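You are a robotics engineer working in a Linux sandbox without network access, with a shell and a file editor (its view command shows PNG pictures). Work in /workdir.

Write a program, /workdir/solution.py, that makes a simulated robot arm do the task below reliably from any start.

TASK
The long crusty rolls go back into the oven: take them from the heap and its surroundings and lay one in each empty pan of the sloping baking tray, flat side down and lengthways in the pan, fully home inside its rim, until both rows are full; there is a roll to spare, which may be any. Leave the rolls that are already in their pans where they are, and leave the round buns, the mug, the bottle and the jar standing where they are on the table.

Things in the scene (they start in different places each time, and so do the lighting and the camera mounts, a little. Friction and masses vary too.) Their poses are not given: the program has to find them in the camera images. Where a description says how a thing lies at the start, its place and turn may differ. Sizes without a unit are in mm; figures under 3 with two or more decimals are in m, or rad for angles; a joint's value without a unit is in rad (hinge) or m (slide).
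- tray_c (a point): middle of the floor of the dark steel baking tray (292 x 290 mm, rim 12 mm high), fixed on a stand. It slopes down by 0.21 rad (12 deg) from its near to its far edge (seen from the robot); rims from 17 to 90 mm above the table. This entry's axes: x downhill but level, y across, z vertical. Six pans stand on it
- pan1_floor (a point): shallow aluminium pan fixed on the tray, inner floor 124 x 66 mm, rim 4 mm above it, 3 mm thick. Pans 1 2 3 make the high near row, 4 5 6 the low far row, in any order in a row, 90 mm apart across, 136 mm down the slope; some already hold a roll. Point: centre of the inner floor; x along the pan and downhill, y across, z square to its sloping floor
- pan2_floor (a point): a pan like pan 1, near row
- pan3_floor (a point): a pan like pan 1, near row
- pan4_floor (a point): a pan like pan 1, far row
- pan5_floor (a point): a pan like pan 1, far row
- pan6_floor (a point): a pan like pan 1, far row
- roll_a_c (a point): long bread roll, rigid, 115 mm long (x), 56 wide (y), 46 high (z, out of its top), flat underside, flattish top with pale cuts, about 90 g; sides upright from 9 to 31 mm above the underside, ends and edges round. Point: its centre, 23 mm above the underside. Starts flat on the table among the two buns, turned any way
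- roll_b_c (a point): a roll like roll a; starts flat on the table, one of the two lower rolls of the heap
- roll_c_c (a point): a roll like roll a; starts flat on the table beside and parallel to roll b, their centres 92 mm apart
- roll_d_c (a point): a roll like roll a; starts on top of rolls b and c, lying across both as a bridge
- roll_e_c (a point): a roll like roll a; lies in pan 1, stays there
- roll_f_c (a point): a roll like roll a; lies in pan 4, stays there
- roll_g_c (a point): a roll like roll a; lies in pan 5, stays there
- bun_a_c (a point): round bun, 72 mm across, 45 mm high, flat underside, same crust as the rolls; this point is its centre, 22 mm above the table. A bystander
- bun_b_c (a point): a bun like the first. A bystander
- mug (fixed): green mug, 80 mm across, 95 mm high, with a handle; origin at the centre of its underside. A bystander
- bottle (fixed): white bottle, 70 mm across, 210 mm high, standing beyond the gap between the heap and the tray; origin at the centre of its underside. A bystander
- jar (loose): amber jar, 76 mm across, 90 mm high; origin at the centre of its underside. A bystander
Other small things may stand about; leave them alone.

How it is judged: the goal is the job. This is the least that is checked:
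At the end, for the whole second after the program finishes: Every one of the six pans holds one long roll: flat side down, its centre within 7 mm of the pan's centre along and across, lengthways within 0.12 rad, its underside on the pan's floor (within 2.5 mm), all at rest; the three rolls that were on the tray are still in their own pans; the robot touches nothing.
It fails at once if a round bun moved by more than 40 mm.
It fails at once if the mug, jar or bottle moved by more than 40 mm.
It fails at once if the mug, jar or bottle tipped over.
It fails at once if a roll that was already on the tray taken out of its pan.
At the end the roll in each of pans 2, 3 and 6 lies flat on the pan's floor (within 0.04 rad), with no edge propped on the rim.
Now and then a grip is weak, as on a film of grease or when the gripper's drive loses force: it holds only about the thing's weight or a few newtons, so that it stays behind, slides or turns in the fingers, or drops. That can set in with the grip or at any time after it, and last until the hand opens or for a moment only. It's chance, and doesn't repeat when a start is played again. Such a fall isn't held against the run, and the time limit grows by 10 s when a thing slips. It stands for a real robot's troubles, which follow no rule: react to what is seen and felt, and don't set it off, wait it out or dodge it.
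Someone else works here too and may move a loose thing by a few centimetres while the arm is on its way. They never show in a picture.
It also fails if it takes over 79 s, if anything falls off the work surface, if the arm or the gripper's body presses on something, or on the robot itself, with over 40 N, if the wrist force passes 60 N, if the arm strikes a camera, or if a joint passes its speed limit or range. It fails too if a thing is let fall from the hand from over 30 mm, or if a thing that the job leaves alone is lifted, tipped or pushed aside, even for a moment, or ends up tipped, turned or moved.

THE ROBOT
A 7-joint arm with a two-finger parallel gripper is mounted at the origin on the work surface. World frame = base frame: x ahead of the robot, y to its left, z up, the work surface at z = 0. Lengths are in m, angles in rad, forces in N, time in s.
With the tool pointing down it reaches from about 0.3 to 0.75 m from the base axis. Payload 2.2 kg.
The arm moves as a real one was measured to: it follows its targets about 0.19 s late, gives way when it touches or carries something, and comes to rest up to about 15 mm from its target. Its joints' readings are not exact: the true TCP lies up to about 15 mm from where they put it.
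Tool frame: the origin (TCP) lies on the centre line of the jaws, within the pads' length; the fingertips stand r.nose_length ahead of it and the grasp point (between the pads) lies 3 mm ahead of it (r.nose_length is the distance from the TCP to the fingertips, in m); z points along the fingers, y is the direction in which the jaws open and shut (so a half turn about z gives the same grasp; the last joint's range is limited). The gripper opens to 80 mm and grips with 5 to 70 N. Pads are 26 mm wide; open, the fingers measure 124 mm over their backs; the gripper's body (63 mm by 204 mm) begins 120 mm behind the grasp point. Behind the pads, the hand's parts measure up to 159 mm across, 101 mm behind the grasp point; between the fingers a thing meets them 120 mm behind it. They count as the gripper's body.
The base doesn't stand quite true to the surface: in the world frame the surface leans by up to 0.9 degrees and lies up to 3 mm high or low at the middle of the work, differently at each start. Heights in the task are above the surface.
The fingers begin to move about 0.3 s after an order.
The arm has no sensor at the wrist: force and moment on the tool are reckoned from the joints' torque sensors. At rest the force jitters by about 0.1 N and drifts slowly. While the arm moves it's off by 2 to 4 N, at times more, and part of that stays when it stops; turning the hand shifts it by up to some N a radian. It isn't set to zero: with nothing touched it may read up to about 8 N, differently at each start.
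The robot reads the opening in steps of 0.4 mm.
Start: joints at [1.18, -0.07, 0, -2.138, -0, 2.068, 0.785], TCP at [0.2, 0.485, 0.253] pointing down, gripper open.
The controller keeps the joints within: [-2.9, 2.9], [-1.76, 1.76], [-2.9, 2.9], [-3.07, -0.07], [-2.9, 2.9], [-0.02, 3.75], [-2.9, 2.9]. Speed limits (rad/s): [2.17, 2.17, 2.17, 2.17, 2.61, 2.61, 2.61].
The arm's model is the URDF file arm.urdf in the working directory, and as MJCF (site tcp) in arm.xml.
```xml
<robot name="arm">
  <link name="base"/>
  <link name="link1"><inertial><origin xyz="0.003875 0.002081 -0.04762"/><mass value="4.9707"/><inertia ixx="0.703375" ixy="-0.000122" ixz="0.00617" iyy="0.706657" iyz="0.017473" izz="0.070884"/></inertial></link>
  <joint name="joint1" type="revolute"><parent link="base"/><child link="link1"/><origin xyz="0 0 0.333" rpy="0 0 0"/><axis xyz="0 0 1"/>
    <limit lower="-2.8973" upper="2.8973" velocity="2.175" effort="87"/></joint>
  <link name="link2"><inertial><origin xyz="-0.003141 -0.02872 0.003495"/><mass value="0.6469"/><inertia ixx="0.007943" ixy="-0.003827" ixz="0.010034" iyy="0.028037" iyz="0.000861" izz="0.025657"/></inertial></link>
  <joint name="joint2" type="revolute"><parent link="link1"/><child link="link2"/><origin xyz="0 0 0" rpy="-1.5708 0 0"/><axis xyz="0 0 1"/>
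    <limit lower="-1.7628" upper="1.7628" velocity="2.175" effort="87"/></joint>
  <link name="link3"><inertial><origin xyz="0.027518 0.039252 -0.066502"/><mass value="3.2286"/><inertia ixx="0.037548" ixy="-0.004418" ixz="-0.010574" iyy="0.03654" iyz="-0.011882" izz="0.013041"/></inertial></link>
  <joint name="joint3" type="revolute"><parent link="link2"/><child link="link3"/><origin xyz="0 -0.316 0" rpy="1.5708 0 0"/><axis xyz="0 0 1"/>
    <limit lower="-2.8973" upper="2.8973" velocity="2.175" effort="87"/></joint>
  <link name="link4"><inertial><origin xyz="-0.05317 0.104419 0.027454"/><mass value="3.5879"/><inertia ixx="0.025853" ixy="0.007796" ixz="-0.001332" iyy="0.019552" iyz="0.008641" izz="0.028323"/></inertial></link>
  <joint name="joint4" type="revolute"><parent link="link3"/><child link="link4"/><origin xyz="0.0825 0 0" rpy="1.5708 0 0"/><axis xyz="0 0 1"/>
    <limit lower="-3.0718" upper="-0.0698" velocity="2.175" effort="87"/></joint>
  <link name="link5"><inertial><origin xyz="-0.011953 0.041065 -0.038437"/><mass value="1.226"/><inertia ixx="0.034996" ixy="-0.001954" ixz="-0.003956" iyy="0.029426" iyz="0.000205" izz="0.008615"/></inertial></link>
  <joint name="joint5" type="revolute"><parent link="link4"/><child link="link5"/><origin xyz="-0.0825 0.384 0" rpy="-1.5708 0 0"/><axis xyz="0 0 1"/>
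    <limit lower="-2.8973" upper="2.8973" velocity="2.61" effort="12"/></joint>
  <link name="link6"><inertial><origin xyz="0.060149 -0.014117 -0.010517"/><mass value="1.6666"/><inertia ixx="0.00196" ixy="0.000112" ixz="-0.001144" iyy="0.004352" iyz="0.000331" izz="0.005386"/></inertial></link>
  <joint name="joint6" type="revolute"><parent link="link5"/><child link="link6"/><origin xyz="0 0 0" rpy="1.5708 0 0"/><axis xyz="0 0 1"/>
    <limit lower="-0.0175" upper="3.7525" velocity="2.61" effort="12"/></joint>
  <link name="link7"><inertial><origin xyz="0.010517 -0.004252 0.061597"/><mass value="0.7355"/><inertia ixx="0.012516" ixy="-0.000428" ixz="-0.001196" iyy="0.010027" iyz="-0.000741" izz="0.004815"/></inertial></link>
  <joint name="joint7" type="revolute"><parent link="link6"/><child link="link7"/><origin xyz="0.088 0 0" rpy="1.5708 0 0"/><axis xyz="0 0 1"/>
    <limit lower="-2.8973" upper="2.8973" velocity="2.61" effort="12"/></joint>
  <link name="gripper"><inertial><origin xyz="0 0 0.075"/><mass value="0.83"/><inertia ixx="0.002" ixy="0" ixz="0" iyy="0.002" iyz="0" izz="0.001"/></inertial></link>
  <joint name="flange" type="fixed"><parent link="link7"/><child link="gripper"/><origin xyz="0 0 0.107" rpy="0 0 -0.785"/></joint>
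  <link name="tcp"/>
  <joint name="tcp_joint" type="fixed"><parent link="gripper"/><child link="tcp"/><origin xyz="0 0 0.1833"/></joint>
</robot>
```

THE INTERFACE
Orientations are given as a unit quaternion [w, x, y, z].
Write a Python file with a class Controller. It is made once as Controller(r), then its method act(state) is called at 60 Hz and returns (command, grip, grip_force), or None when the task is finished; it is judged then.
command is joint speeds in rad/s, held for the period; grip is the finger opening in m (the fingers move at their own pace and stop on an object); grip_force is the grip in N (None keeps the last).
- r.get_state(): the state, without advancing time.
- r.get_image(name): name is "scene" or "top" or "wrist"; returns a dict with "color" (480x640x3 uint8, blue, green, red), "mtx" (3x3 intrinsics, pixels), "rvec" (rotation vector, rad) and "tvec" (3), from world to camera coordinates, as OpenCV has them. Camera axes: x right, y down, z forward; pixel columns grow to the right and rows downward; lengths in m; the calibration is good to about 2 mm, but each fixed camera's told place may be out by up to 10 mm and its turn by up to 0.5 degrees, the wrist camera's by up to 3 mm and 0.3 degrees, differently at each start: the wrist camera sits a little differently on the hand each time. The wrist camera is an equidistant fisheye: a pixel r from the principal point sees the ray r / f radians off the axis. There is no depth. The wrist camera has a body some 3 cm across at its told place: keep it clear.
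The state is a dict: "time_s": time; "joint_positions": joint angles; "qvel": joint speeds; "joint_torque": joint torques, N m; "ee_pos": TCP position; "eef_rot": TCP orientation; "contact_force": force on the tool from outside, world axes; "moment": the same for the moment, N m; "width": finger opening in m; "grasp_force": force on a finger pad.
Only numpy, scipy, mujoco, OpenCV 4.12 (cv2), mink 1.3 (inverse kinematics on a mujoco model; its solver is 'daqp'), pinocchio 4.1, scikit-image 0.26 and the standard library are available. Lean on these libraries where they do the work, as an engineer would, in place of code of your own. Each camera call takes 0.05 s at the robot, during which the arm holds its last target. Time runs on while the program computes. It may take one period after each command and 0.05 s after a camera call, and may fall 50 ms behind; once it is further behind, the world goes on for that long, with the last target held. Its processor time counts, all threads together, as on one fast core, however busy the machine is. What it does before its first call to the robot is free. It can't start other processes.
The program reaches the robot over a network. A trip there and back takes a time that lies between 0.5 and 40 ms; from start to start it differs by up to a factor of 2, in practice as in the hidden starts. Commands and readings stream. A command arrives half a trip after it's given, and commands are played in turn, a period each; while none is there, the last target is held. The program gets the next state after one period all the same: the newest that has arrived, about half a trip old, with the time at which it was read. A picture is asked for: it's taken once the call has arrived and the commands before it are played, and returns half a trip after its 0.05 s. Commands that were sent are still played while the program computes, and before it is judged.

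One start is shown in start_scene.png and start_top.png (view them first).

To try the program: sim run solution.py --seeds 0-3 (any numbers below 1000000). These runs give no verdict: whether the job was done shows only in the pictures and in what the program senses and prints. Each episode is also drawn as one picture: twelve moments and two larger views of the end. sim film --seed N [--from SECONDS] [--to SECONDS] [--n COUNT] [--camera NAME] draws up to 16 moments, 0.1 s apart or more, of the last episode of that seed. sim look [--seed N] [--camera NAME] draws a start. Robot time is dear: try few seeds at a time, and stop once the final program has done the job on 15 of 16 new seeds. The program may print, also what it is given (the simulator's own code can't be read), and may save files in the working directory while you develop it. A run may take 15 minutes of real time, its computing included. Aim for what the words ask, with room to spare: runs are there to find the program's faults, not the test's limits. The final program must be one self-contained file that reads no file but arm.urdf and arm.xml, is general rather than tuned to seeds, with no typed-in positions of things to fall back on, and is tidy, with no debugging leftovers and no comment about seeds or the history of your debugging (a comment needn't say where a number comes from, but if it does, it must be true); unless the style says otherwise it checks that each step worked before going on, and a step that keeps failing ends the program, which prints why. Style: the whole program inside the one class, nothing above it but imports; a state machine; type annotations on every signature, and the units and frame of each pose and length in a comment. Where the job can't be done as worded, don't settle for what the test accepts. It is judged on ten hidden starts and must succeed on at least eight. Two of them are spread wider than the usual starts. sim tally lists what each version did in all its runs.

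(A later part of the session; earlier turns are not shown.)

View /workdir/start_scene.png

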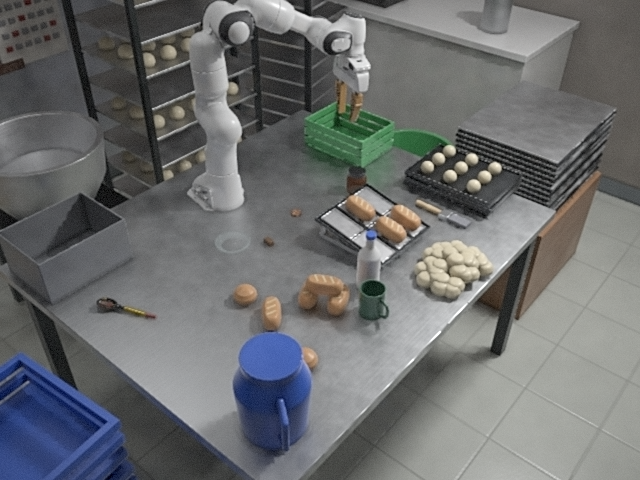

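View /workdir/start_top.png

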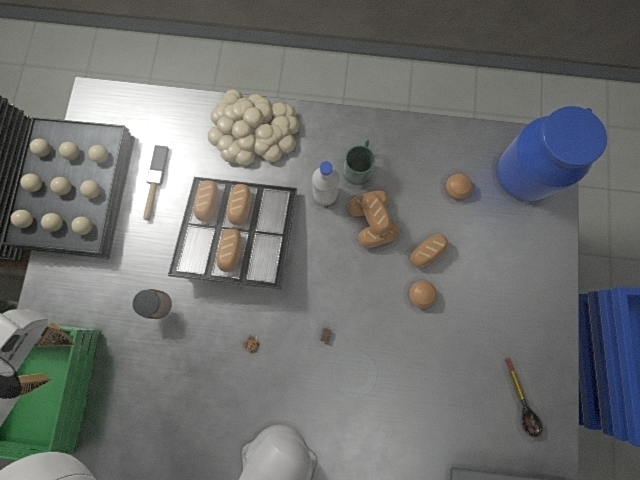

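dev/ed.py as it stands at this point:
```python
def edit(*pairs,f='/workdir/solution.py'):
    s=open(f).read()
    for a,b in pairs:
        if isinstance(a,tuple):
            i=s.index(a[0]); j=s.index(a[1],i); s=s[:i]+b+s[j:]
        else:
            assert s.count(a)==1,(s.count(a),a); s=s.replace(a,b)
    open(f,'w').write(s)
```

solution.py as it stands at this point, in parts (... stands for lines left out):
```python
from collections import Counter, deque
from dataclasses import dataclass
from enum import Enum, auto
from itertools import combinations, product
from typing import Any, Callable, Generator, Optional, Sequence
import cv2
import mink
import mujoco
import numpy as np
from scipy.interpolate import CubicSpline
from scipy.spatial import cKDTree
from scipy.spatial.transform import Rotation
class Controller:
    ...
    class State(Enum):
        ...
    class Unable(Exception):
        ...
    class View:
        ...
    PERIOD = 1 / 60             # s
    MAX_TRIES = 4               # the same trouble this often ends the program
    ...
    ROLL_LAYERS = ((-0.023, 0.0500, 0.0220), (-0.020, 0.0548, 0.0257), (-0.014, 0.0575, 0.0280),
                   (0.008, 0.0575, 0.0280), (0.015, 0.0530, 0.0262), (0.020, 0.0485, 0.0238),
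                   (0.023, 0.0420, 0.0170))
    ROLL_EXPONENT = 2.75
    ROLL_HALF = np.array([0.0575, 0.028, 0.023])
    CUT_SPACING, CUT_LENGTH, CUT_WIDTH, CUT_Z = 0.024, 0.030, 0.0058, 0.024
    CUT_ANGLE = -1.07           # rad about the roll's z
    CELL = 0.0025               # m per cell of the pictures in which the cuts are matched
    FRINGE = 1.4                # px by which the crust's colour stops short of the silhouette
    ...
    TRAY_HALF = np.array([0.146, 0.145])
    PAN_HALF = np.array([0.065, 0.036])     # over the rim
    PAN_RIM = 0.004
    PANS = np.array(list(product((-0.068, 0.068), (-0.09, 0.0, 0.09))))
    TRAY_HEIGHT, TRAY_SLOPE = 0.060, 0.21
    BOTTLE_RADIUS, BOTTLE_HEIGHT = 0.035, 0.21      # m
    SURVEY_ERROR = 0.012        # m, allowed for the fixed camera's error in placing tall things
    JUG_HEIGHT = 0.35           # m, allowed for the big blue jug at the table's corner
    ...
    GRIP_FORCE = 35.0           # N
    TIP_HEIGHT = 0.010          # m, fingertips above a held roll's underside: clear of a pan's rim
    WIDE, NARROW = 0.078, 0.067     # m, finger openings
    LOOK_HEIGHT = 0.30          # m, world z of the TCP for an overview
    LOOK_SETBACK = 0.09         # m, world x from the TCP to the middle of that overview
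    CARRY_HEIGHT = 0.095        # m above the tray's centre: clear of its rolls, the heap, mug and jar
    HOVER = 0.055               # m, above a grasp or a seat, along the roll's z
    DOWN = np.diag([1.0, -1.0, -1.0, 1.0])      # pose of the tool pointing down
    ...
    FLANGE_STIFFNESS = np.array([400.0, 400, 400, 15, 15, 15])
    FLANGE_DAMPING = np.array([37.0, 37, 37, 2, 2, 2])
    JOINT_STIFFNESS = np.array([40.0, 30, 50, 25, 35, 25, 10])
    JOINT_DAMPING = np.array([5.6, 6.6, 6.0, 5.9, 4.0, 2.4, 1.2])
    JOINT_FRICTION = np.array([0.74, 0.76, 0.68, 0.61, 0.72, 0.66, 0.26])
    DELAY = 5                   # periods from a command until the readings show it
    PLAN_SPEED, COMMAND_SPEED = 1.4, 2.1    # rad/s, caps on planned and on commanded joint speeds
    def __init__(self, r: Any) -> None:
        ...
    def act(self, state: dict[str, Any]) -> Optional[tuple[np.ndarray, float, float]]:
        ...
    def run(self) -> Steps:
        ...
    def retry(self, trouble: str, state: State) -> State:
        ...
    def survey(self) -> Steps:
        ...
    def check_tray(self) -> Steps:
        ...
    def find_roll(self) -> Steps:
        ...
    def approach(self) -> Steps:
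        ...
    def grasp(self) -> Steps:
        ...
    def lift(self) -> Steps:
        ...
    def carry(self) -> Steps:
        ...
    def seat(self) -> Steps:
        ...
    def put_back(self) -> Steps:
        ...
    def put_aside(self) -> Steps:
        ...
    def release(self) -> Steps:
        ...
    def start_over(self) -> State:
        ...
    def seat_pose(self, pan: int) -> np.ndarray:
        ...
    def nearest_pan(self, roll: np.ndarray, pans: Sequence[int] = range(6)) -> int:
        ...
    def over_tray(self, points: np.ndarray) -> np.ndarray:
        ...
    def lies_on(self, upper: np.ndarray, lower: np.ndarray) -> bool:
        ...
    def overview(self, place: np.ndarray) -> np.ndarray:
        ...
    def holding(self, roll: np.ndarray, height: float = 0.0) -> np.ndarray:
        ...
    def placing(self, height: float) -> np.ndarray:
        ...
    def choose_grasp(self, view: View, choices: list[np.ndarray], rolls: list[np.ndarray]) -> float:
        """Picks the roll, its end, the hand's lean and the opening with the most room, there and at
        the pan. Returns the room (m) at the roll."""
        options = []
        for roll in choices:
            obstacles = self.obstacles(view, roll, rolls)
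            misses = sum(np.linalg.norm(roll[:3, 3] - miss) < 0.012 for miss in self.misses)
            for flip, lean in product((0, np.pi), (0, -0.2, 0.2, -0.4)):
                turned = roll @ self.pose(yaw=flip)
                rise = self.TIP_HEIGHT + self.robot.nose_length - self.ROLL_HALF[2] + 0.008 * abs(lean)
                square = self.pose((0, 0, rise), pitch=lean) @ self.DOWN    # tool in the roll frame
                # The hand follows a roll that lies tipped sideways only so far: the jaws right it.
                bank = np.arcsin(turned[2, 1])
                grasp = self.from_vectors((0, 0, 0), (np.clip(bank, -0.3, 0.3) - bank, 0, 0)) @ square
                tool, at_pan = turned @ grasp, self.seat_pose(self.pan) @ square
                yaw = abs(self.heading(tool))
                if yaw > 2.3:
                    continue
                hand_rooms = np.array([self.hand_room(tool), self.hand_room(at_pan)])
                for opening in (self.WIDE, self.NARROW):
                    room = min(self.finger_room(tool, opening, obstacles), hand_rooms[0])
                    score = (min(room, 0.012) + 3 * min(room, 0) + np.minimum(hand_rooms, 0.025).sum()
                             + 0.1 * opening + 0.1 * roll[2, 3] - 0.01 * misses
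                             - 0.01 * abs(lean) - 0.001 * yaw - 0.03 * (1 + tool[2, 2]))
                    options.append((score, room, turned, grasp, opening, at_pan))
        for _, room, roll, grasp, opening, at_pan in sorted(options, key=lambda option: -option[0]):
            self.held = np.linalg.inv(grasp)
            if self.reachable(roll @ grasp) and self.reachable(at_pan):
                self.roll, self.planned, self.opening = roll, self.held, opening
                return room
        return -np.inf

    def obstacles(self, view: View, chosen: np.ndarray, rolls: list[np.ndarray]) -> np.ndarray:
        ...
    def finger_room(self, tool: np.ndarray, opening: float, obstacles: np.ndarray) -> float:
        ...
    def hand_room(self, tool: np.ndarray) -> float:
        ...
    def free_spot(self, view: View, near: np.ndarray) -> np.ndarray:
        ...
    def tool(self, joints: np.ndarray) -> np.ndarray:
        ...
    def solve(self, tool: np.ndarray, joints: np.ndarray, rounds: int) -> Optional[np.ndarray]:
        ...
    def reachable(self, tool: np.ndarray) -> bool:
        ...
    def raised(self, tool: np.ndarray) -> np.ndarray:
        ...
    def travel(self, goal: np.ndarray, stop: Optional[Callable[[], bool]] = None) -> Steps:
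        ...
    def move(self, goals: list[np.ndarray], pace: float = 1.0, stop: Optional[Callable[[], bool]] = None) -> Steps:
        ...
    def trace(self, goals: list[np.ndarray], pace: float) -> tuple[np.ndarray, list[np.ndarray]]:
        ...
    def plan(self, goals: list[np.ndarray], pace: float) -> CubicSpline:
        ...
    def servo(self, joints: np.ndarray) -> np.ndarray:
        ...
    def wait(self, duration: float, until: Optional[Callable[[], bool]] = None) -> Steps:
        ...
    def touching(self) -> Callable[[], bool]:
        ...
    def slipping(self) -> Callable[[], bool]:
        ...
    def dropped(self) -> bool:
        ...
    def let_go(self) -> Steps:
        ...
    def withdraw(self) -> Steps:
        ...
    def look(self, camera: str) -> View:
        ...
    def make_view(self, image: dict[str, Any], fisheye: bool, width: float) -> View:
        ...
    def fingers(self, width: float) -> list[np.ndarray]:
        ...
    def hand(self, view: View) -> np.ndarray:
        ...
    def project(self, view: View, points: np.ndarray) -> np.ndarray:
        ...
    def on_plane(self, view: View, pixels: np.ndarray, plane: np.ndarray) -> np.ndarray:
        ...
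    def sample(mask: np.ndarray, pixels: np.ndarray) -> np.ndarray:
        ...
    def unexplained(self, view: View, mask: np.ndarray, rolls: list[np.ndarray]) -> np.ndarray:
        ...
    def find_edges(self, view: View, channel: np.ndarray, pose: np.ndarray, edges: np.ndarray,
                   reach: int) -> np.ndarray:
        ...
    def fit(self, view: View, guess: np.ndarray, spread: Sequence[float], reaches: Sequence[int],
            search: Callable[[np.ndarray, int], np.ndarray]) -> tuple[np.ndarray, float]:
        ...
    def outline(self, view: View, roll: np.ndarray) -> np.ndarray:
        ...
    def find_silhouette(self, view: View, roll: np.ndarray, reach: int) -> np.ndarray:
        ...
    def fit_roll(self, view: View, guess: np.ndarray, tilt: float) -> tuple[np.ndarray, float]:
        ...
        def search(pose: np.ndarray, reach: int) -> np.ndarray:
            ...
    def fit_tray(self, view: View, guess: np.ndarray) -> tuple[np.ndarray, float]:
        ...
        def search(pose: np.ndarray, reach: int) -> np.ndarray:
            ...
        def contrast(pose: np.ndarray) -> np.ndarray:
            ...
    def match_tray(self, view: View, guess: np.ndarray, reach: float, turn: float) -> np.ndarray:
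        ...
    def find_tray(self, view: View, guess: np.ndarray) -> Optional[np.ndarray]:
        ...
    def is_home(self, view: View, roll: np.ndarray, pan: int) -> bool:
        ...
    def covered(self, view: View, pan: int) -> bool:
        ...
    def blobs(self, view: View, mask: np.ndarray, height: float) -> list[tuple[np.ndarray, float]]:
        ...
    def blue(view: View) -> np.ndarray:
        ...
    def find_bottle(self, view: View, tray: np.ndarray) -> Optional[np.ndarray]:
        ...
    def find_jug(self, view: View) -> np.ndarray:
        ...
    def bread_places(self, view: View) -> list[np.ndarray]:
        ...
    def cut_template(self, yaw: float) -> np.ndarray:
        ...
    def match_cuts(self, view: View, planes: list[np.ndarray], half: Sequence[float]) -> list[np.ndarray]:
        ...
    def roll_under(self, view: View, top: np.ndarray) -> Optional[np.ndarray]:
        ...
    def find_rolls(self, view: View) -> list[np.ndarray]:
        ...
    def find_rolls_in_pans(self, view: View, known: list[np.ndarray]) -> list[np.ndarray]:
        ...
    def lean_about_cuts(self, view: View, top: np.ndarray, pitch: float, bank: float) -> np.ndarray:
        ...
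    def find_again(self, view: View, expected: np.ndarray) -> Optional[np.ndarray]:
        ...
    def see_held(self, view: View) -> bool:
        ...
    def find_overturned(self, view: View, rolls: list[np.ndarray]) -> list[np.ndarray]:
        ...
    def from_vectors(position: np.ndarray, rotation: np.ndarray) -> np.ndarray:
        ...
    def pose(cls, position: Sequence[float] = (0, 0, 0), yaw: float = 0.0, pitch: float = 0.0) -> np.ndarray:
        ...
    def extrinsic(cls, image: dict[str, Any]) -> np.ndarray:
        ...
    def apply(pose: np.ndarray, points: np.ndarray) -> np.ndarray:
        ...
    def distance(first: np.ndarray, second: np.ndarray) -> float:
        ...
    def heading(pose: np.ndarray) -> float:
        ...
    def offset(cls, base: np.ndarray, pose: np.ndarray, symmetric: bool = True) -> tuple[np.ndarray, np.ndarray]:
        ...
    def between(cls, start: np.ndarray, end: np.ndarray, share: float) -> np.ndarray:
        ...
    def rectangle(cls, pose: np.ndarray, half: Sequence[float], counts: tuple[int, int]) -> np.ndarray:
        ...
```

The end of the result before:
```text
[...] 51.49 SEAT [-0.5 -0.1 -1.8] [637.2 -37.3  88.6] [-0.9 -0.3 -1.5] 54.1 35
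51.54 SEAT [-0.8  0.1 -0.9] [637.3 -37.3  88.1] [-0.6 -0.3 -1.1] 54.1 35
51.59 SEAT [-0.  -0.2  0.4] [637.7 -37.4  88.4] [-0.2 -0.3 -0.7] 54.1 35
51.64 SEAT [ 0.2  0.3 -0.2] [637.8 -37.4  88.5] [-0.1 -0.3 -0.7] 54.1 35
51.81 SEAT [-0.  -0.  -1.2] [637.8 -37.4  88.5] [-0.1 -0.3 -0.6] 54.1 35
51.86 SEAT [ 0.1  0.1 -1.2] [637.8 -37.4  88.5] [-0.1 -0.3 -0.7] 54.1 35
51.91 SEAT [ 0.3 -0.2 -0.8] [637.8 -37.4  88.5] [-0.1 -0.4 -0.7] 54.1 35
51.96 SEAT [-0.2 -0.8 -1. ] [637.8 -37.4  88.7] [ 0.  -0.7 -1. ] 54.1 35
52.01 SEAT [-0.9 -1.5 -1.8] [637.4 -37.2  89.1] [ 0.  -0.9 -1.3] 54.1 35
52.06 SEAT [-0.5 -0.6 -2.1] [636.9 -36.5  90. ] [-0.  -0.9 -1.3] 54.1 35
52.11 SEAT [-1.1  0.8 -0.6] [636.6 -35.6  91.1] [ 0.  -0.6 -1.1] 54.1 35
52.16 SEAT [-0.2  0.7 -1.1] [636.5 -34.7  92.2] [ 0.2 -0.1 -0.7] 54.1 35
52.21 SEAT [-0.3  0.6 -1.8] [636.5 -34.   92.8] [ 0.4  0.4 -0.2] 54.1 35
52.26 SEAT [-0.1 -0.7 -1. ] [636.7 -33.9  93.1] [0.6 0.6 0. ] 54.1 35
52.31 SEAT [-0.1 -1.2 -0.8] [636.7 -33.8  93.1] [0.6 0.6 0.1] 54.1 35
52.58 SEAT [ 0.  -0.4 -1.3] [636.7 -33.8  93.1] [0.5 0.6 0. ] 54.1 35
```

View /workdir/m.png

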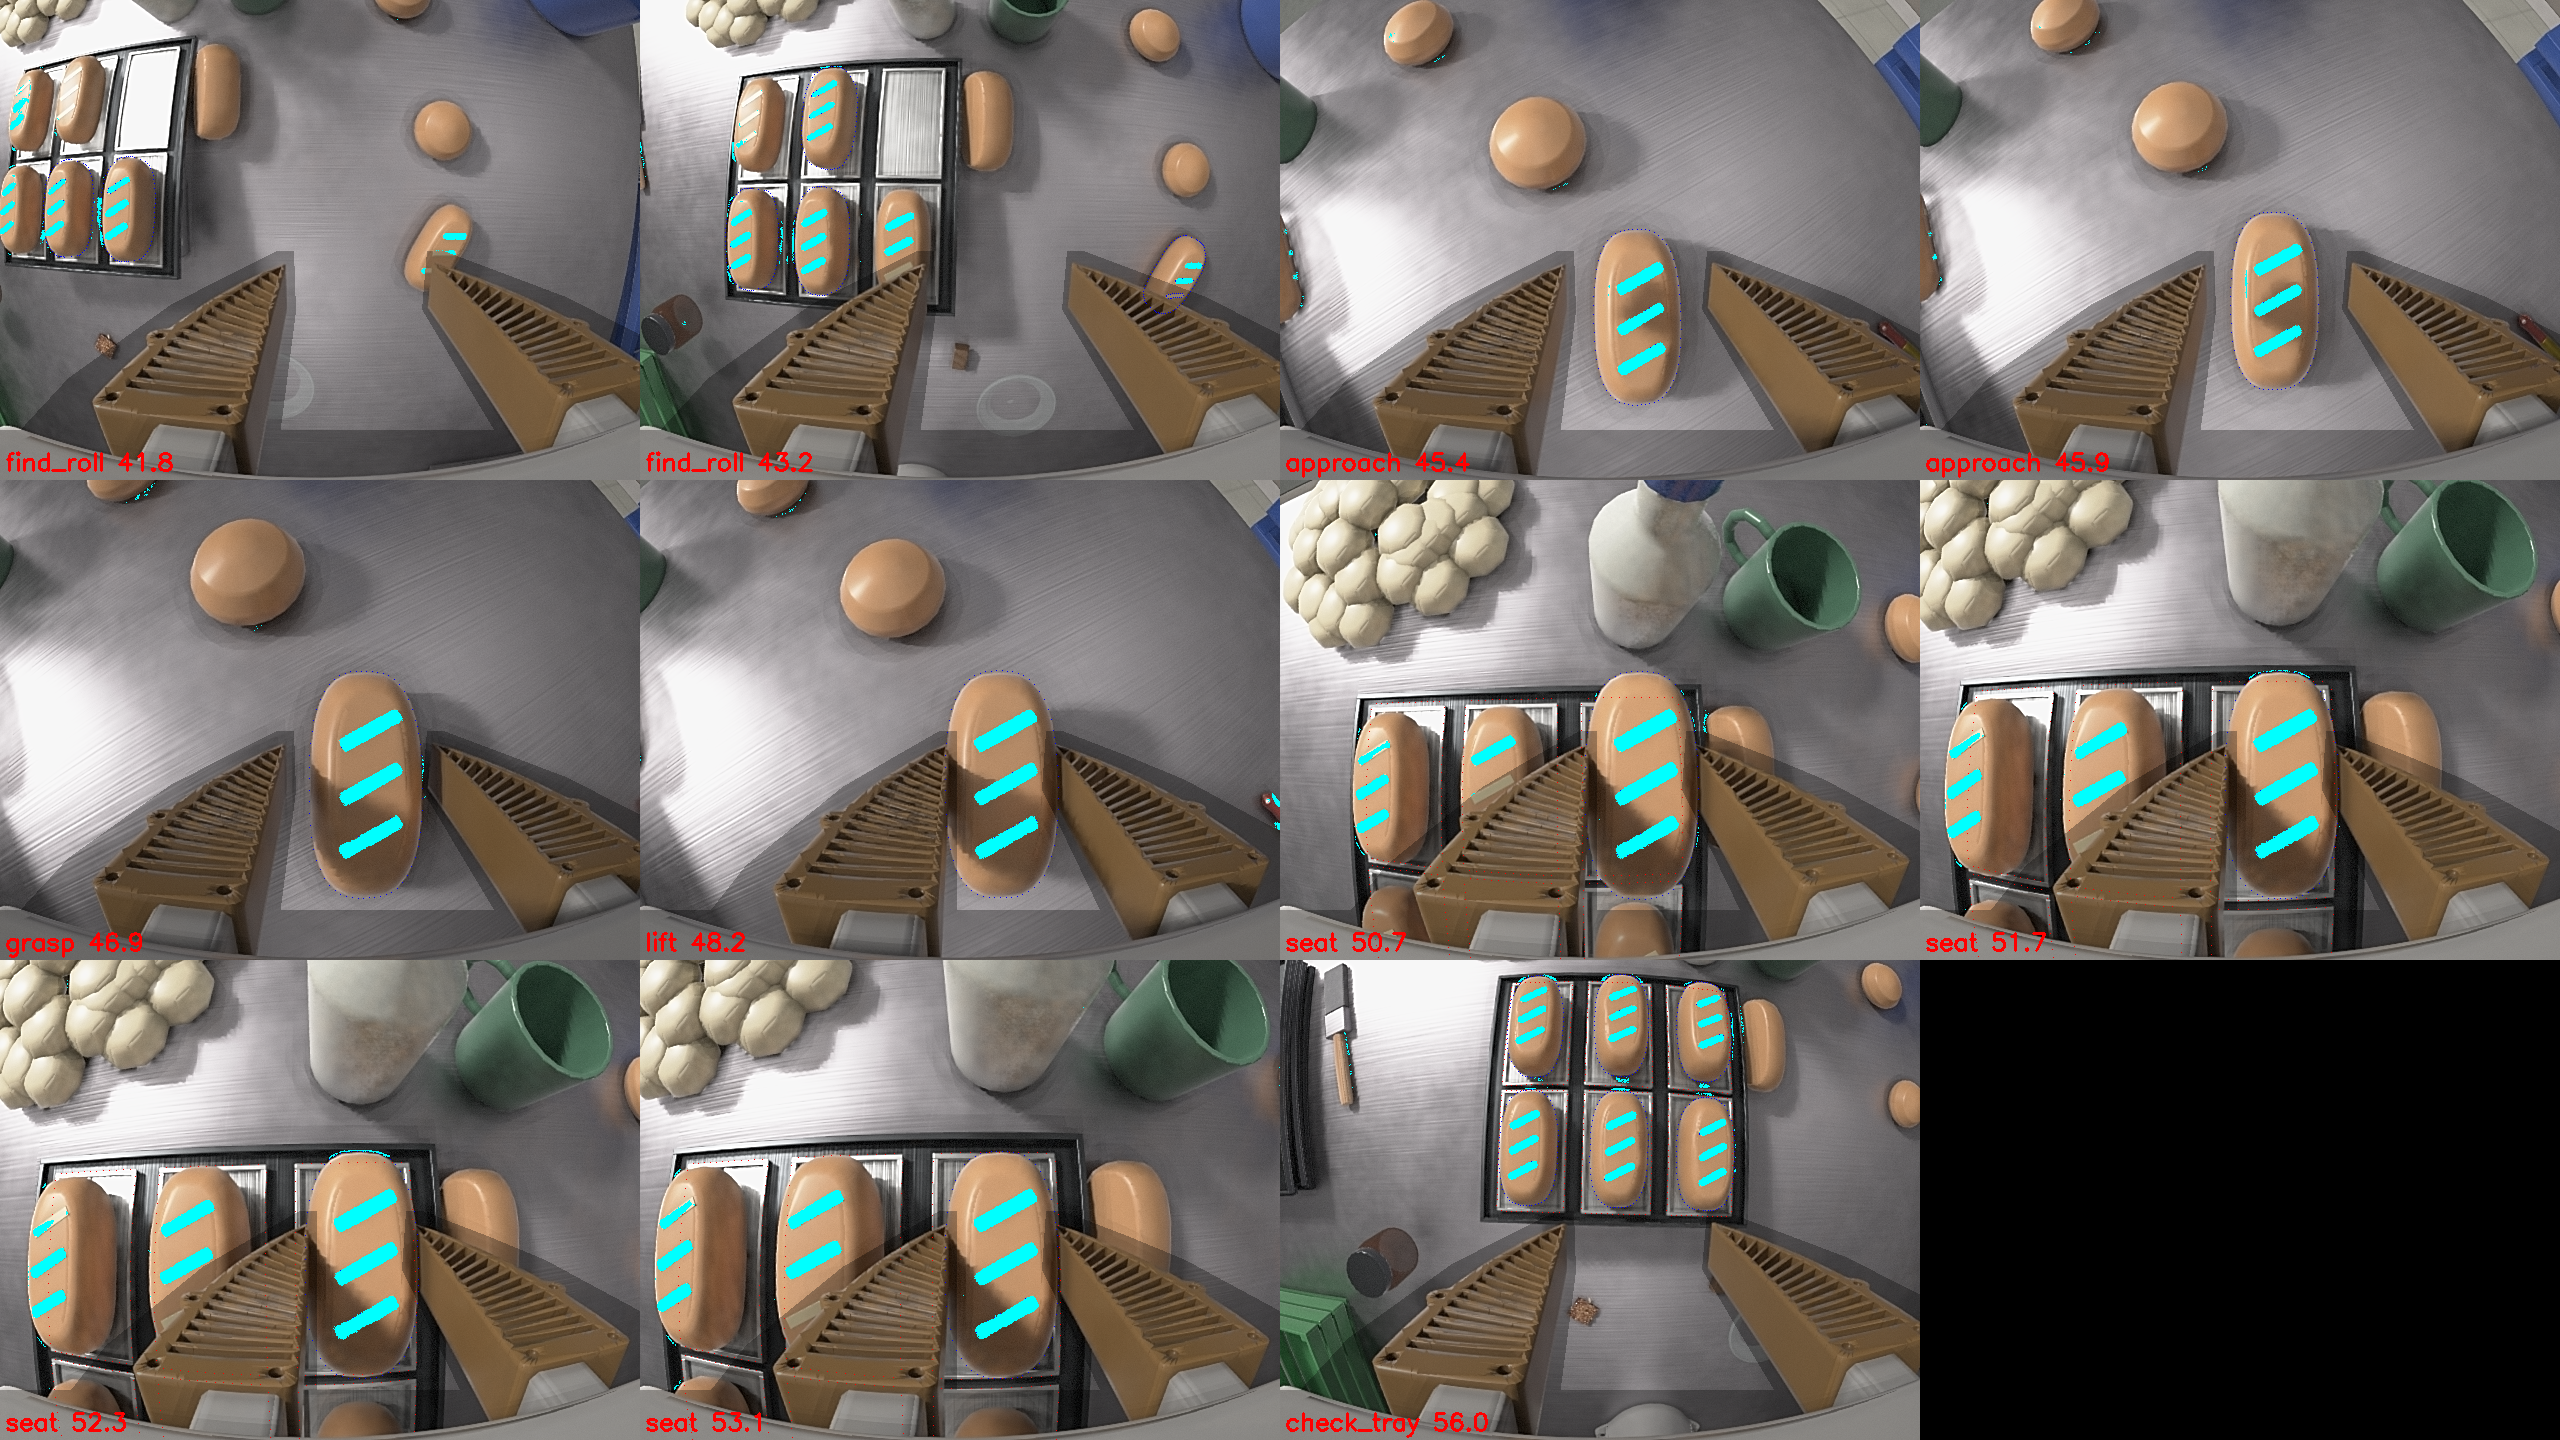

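```bash
cd /workdir/dev; python - <<'E'
from ed import edit
edit(("(0, -0.2, 0.2, -0.4)):","(0, -0.2, 0.2, -0.4, -0.55)):   # rad"),
("""                    score = (min(room, 0.012) + 3 * min(room, 0) + np.minimum(hand_rooms, 0.025).sum()
                             + 0.1 * opening + 0.1 * roll[2, 3] - 0.01 * misses
                             - 0.01 * abs(lean) - 0.001 * yaw""","""                    # In m of room: enough room counts first, then the top roll and an easy pose of the hand.
                    score = (min(room, 0.012) + np.minimum(hand_rooms, 0.025).sum()
                             + 3 * min(room, hand_rooms[1], 0) + 0.1 * opening + 0.1 * roll[2, 3] - 0.01 * misses
                             - 0.05 * lean ** 2 - 0.001 * yaw"""))
E
cd ..; python - <<'E'
import ast
s=open('solution.py').read();t=ast.parse(s)
print([type(n).__name__ for n in t.body if not isinstance(n,(ast.Import,ast.ImportFrom))],max(map(len,s.splitlines())),len(s.splitlines()))
for f in ast.walk(t):
    if isinstance(f,ast.FunctionDef):
        if f.returns is None or any(a.annotation is None for a in f.args.args if a.arg not in('self','cls')):print('unannotated',f.name)
        if s.count(f.name)<2:print('unused?',f.name)
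import re
for n in re.findall(r'\b[A-Z_]{4,}\b',s):
    if s.count(n)<2 and n not in cv if (cv:=dir(__import__('cv2'))) else 0:print('const',n)
E
OMP_NUM_THREADS=1 python dev/t11.py r; sim run solution.py --seeds 100-107 | grep -v drawn
```

```text
['ClassDef'] 120 1081
unused? __init__
unused? survey
unused? check_tray
unused? approach
unused? put_back
unused? put_aside
unused? release
250
('tight', -0.006, np.float64(-0.006), array([ 628.1, -162.3]), array([666.7, -21.4]), array([703.5, 221.7]))
('tight', -0.002, np.float64(0.019), array([ 660.2, -227.4]), array([657.9, -91.8]), array([625. , 327.9]))
('nograsp', -inf, array([ 367. , -178.1]), array([690.4, 388.7]))
('tight', -0.001, np.float64(0.085), array([ 508.9, -267. ]), array([655.7, -93.4]), array([609.6,  49.1]))
('tight', -0.001, np.float64(0.251), array([ 370.8, -223.5]), array([728.1, -60. ]), array([688.1,  82.1]))
seed 100: ran (45.13 s, 2.54 s of it while the program computed)
  peaks (forces smoothed over 0.04 s; joint_speed as a share of its limit): {'wrist_N': 6.11, 'joint_speed': 0.66}
  printed:
    All six pans are full after 43.2 s
seed 101: ran (43.11 s, 2.61 s of it while the program computed)
  peaks (forces smoothed over 0.04 s; joint_speed as a share of its limit): {'wrist_N': 5.77, 'joint_speed': 0.65}
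  printed:
    All six pans are full after 41.2 s
seed 102: ran (45.32 s, 2.58 s of it while the program computed)
  peaks (forces smoothed over 0.04 s; joint_speed as a share of its limit): {'wrist_N': 6.27, 'joint_speed': 0.67}; upsets: ['roll_a was moved 26 mm at 7.3 s']
  printed:
    All six pans are full after 43.4 s
seed 103: ran (43.63 s, 2.81 s of it while the program computed)
  peaks (forces smoothed over 0.04 s; joint_speed as a share of its limit): {'wrist_N': 5.55, 'joint_speed': 0.67}; upsets: ['roll_a was moved 18 mm at 5.0 s']
  printed:
    All six pans are full after 41.7 s
seed 104: ran (48.58 s, 2.7 s of it while the program computed)
  peaks (forces smoothed over 0.04 s; joint_speed as a share of its limit): {'wrist_N': 4.46, 'joint_speed': 0.58}
  printed:
    10.7 s: the roll slipped on the way
    34.8 s: the roll slipped as it was lifted
    All six pans are full after 46.6 s
seed 105: ran (45.91 s, 2.58 s of it while the program computed)
  peaks (forces smoothed over 0.04 s; joint_speed as a share of its limit): {'wrist_N': 5.29, 'joint_speed': 0.6}; upsets: ['roll_a was moved 29 mm at 5.5 s']
  printed:
    All six pans are full after 44.0 s
seed 106: ran (44.52 s, 2.63 s of it while the program computed)
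  peaks (forces smoothed over 0.04 s; joint_speed as a share of its limit): {'wrist_N': 3.68, 'joint_speed': 0.54}
  printed:
    All six pans are full after 42.6 s
seed 107: ran (47.09 s, 2.62 s of it while the program computed)
  peaks (forces smoothed over 0.04 s; joint_speed as a share of its limit): {'wrist_N': 5.15, 'joint_speed': 0.57}
  printed:
    All six pans are full after 45.2 s
8 run
```

```bash
cd /workdir; sim run solution.py --seeds 108-115 | grep -v drawn; python - <<'E'
import cv2,glob,numpy as np
W=[];T=[]
for s in range(100,116):
    m=cv2.imread(glob.glob(f'pics/film_*_{s}.png')[-1]);w=cv2.resize(m[720:950,190:440],None,fx=1.9,fy=1.9,interpolation=cv2.INTER_CUBIC);t=m[720:1060,680:1160].copy()
    for x in(w,t):cv2.putText(x,str(s),(5,25),0,.8,(0,0,255),2)
    W.append(w);T.append(t)
for n,A in(('m.png',W),('m6.png',T)):cv2.imwrite(n,np.vstack([np.hstack(A[i:i+4]) for i in range(0,16,4)]))
E
```

View /workdir/m.png

View /workdir/m6.png

```text
seed 108: ran (47.99 s, 2.67 s of it while the program computed)
  peaks (forces smoothed over 0.04 s; joint_speed as a share of its limit): {'wrist_N': 4.71, 'joint_speed': 0.57}; upsets: ['roll_a was moved 27 mm at 5.4 s']
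  printed:
    34.9 s: the roll slipped as it was lifted
    All six pans are full after 46.1 s
seed 109: ran (49.9 s, 2.75 s of it while the program computed)
  peaks (forces smoothed over 0.04 s; joint_speed as a share of its limit): {'wrist_N': 5.03, 'joint_speed': 0.67}
  printed:
    8.1 s: the roll slipped as it was lifted
    All six pans are full after 48.0 s
seed 110: ran (44.08 s, 2.58 s of it while the program computed)
  peaks (forces smoothed over 0.04 s; joint_speed as a share of its limit): {'wrist_N': 3.64, 'joint_speed': 0.65}
  printed:
    All six pans are full after 42.2 s
seed 111: ran (44.16 s, 2.52 s of it while the program computed)
  peaks (forces smoothed over 0.04 s; joint_speed as a share of its limit): {'wrist_N': 4.52, 'joint_speed': 0.67}
  printed:
    All six pans are full after 42.2 s
seed 112: ran (46.29 s, 2.53 s of it while the program computed)
  peaks (forces smoothed over 0.04 s; joint_speed as a share of its limit): {'wrist_N': 3.76, 'joint_speed': 0.55}
  printed:
    20.3 s: the roll slipped as it was lifted
    All six pans are full after 44.4 s
seed 113: ran (47.08 s, 2.48 s of it while the program computed)
  peaks (forces smoothed over 0.04 s; joint_speed as a share of its limit): {'wrist_N': 3.29, 'joint_speed': 0.64}
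  printed:
    All six pans are full after 45.2 s
seed 114: ran (43.16 s, 2.64 s of it while the program computed)
  peaks (forces smoothed over 0.04 s; joint_speed as a share of its limit): {'wrist_N': 7.01, 'joint_speed': 0.67}
  printed:
    All six pans are full after 41.2 s
seed 115: ran (45.41 s, 2.64 s of it while the program computed)
  peaks (forces smoothed over 0.04 s; joint_speed as a share of its limit): {'wrist_N': 4.45, 'joint_speed': 0.68}
  printed:
    All six pans are full after 43.5 s
8 run
```

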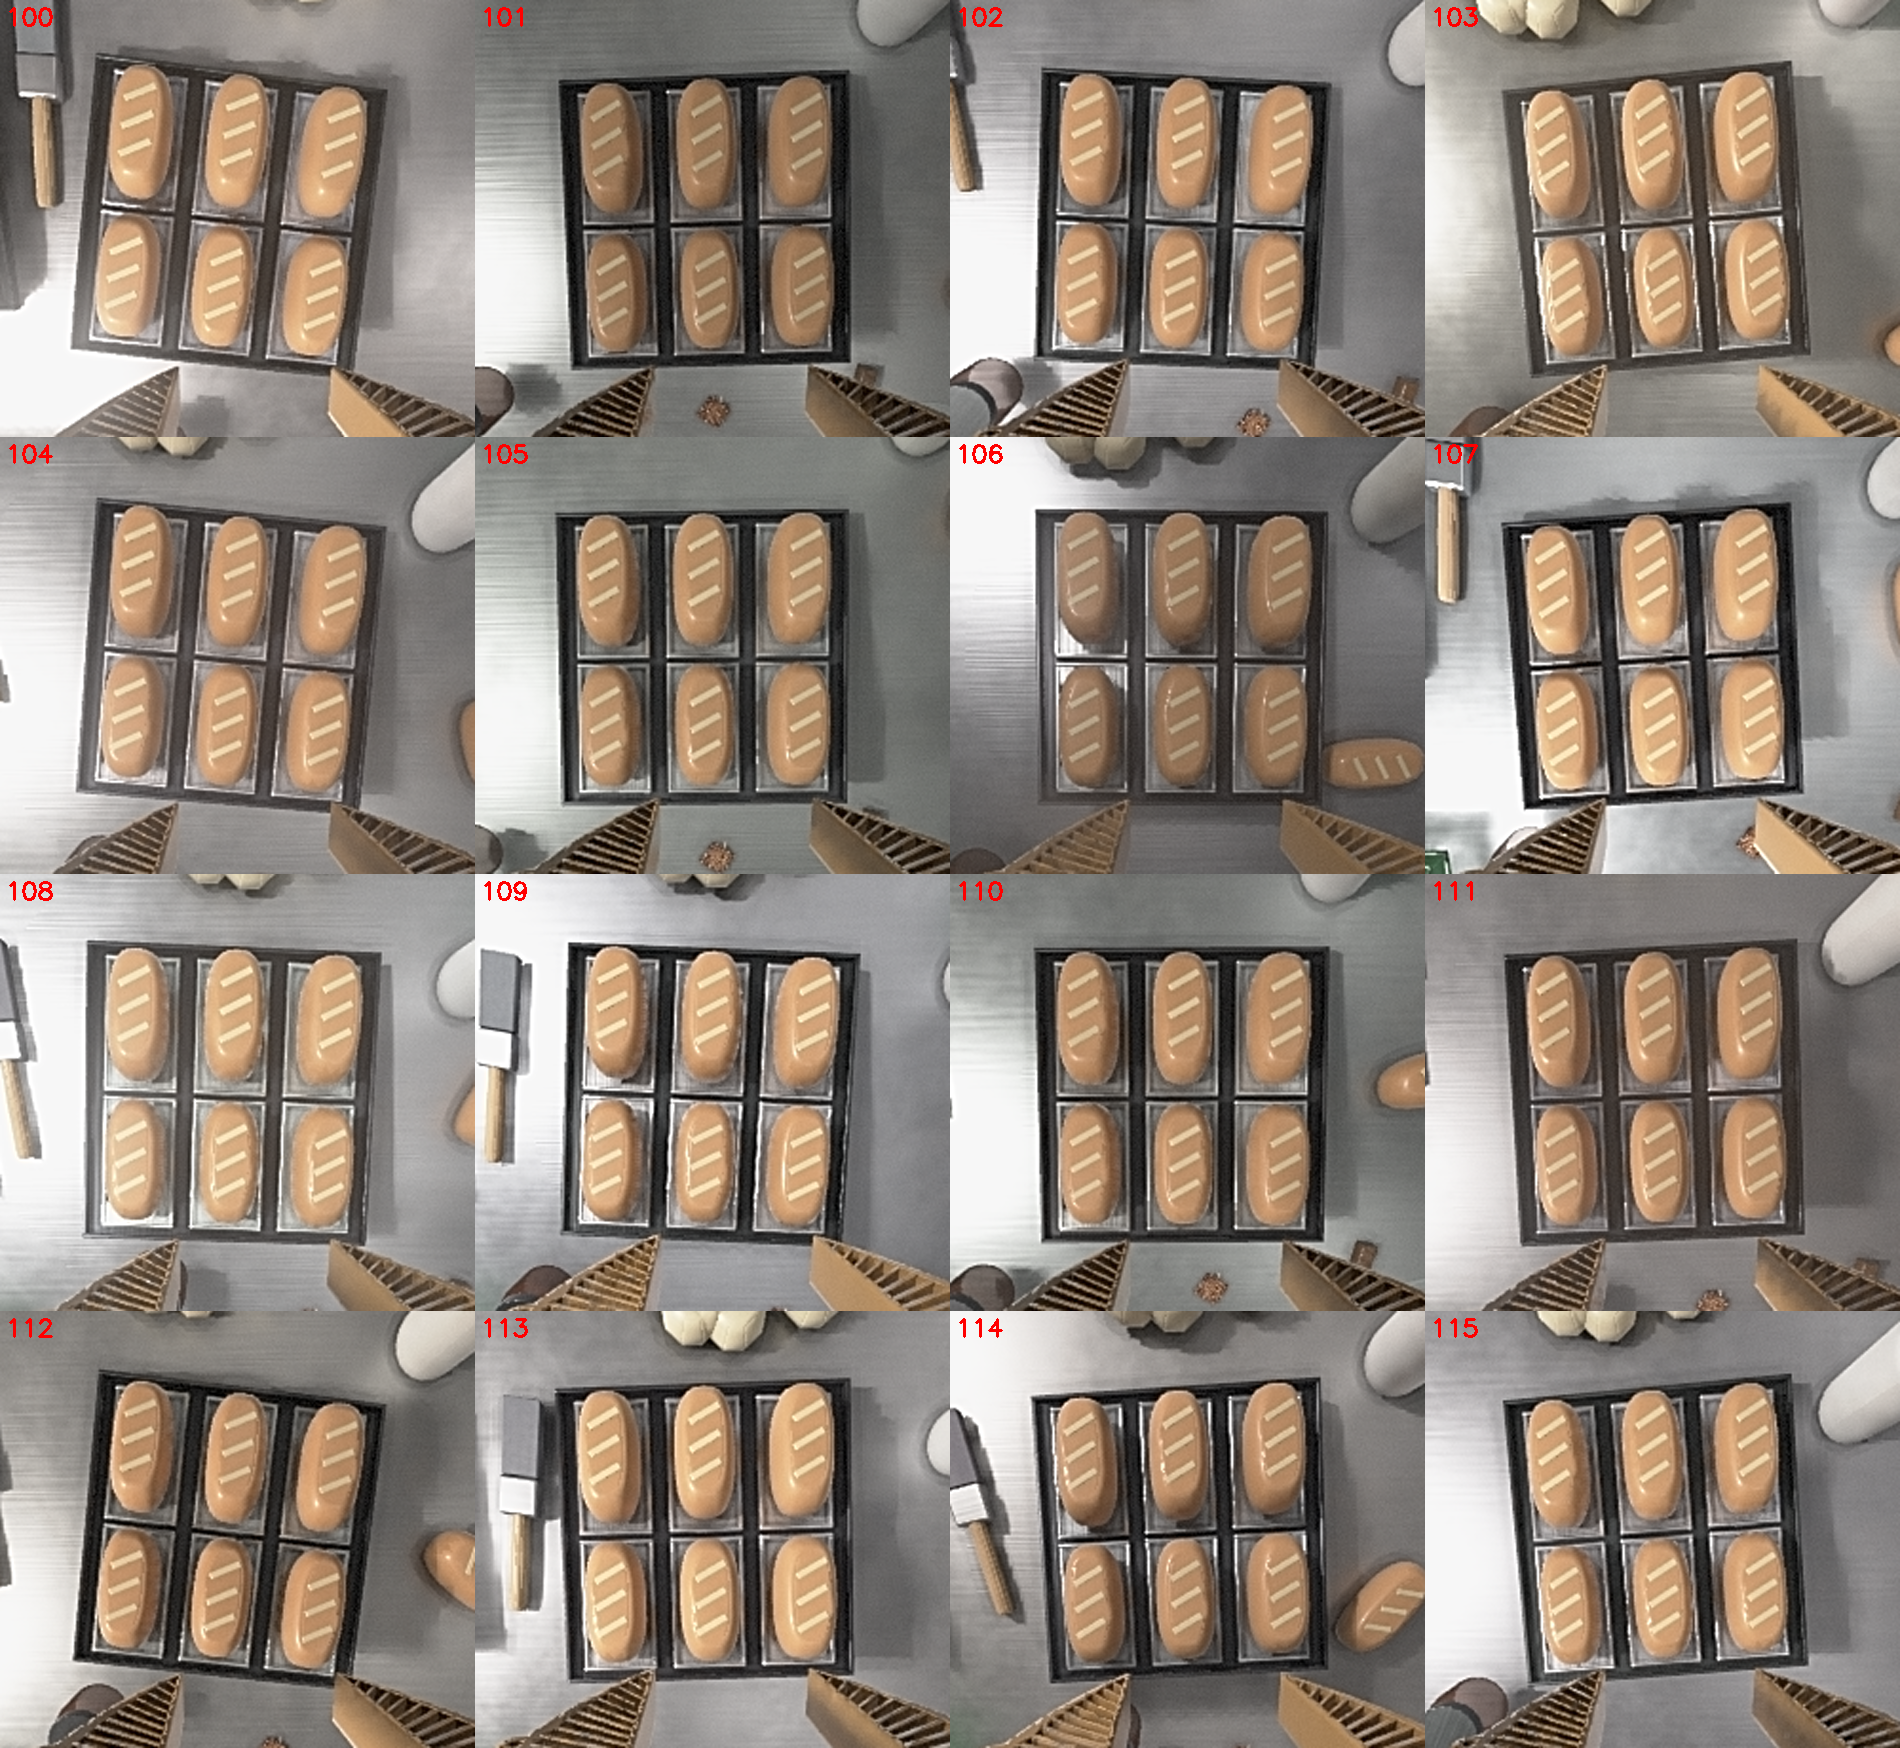

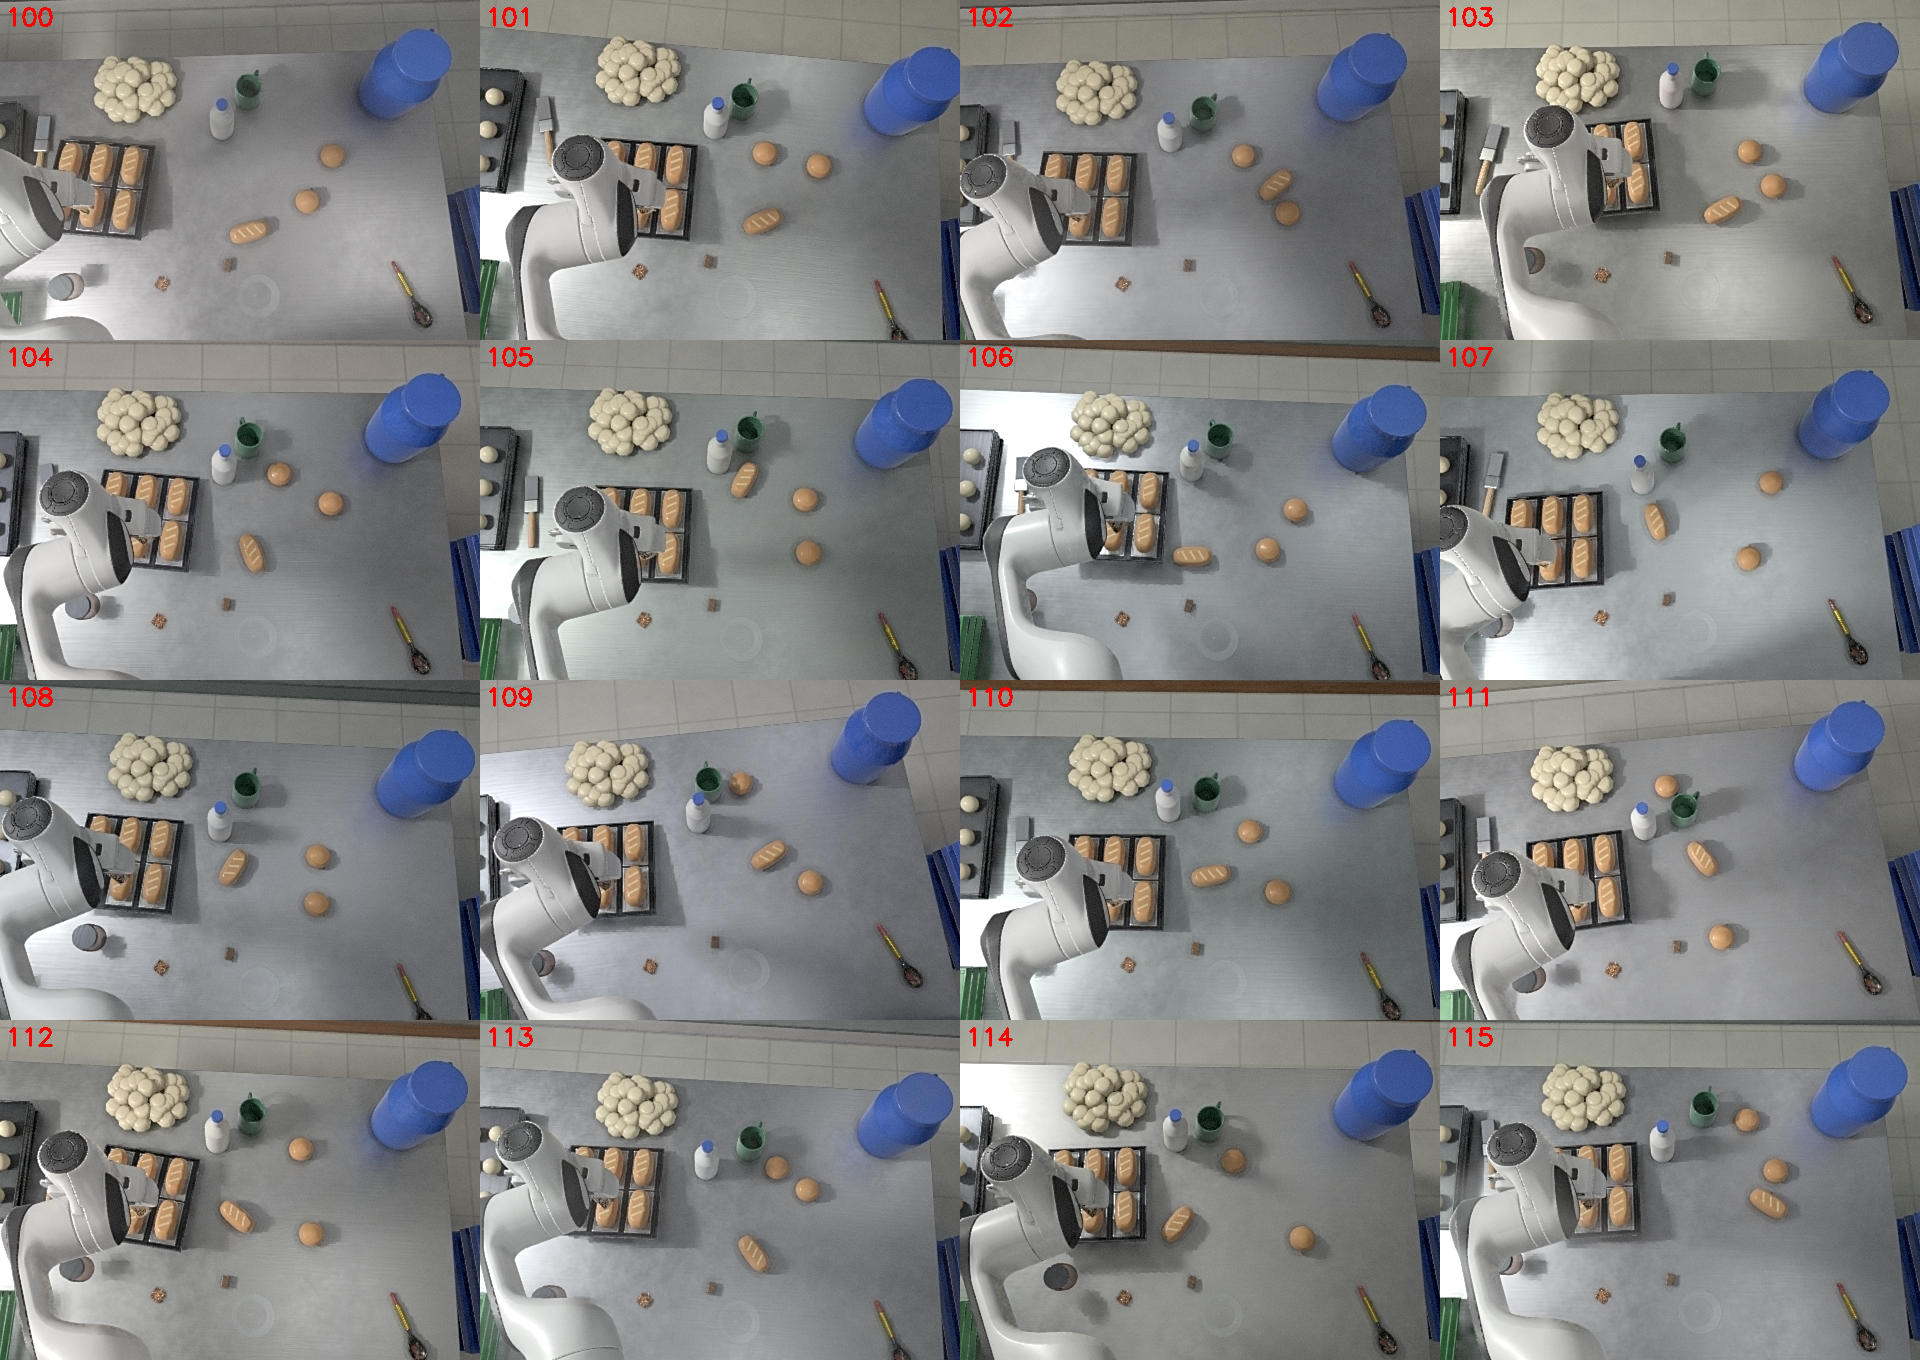

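```bash
cd /workdir; sim tally | cut -c1-200 | tail -30; rm -f m.png m6.png m7.png m2.png; grep -niE "seed|debug|todo|pickle|open\(" solution.py; ls
```

```text
versions 1-1: 1 runs
version 2, dev/probe2.py: 1 runs, on seeds 2; peak wrist force 2 N, highest fall 0 mm, largest shift of a thing to be left alone 0 mm
version 3, dev/probe3.py: 5 runs, on seeds 3-7; peak wrist force 2 N, highest fall 0 mm, largest shift of a thing to be left alone 0 mm
version 4, dev/logged.py: 1 runs, on seeds 1; peak wrist force 5 N, highest fall 0 mm, largest shift of a thing to be left alone 0 mm
version 5, dev/logged.py: 4 runs, on seeds 2-5; peak wrist force 6 N, highest fall 0 mm, largest shift of a thing to be left alone 0 mm
version 6, dev/logged.py: 8 runs, on seeds 6-13; peak wrist force 14 N, highest fall 0 mm, largest shift of a thing to be left alone 0 mm
version 7, dev/logged.py: 4 runs, on seeds 7,11,14-15; peak wrist force 27 N, highest fall 0 mm, largest shift of a thing to be left alone 0 mm
version 8, dev/logged_0.36.py: 1 runs, on seeds 15; peak wrist force 17 N, highest fall 33 mm, largest shift of a thing to be left alone 0 mm
version 9, dev/logged_0.2.py: 1 runs, on seeds 16; peak wrist force 5 N, highest fall 55 mm, largest shift of a thing to be left alone 0 mm
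version 10, dev/logged.py: 8 runs, on seeds 17-24; peak wrist force 6 N, highest fall 0 mm, largest shift of a thing to be left alone 0 mm
version 11, dev/logged_0.9.py: 1 runs, on seeds 25; peak wrist force 4 N, highest fall 34 mm, largest shift of a thing to be left alone 0 mm
version 12, dev/logged_0.012.py: 1 runs, on seeds 26; peak wrist force 5 N, highest fall 44 mm, largest shift of a thing to be left alone 0 mm
version 13, solution.py as it stands: 16 runs, on seeds 100-115; peak wrist force 7 N, highest fall 0 mm, largest shift of a thing to be left alone 0 mm
arm.urdf
arm.xml
data
dev
pics
solution.py
start_scene.png
start_top.png
```

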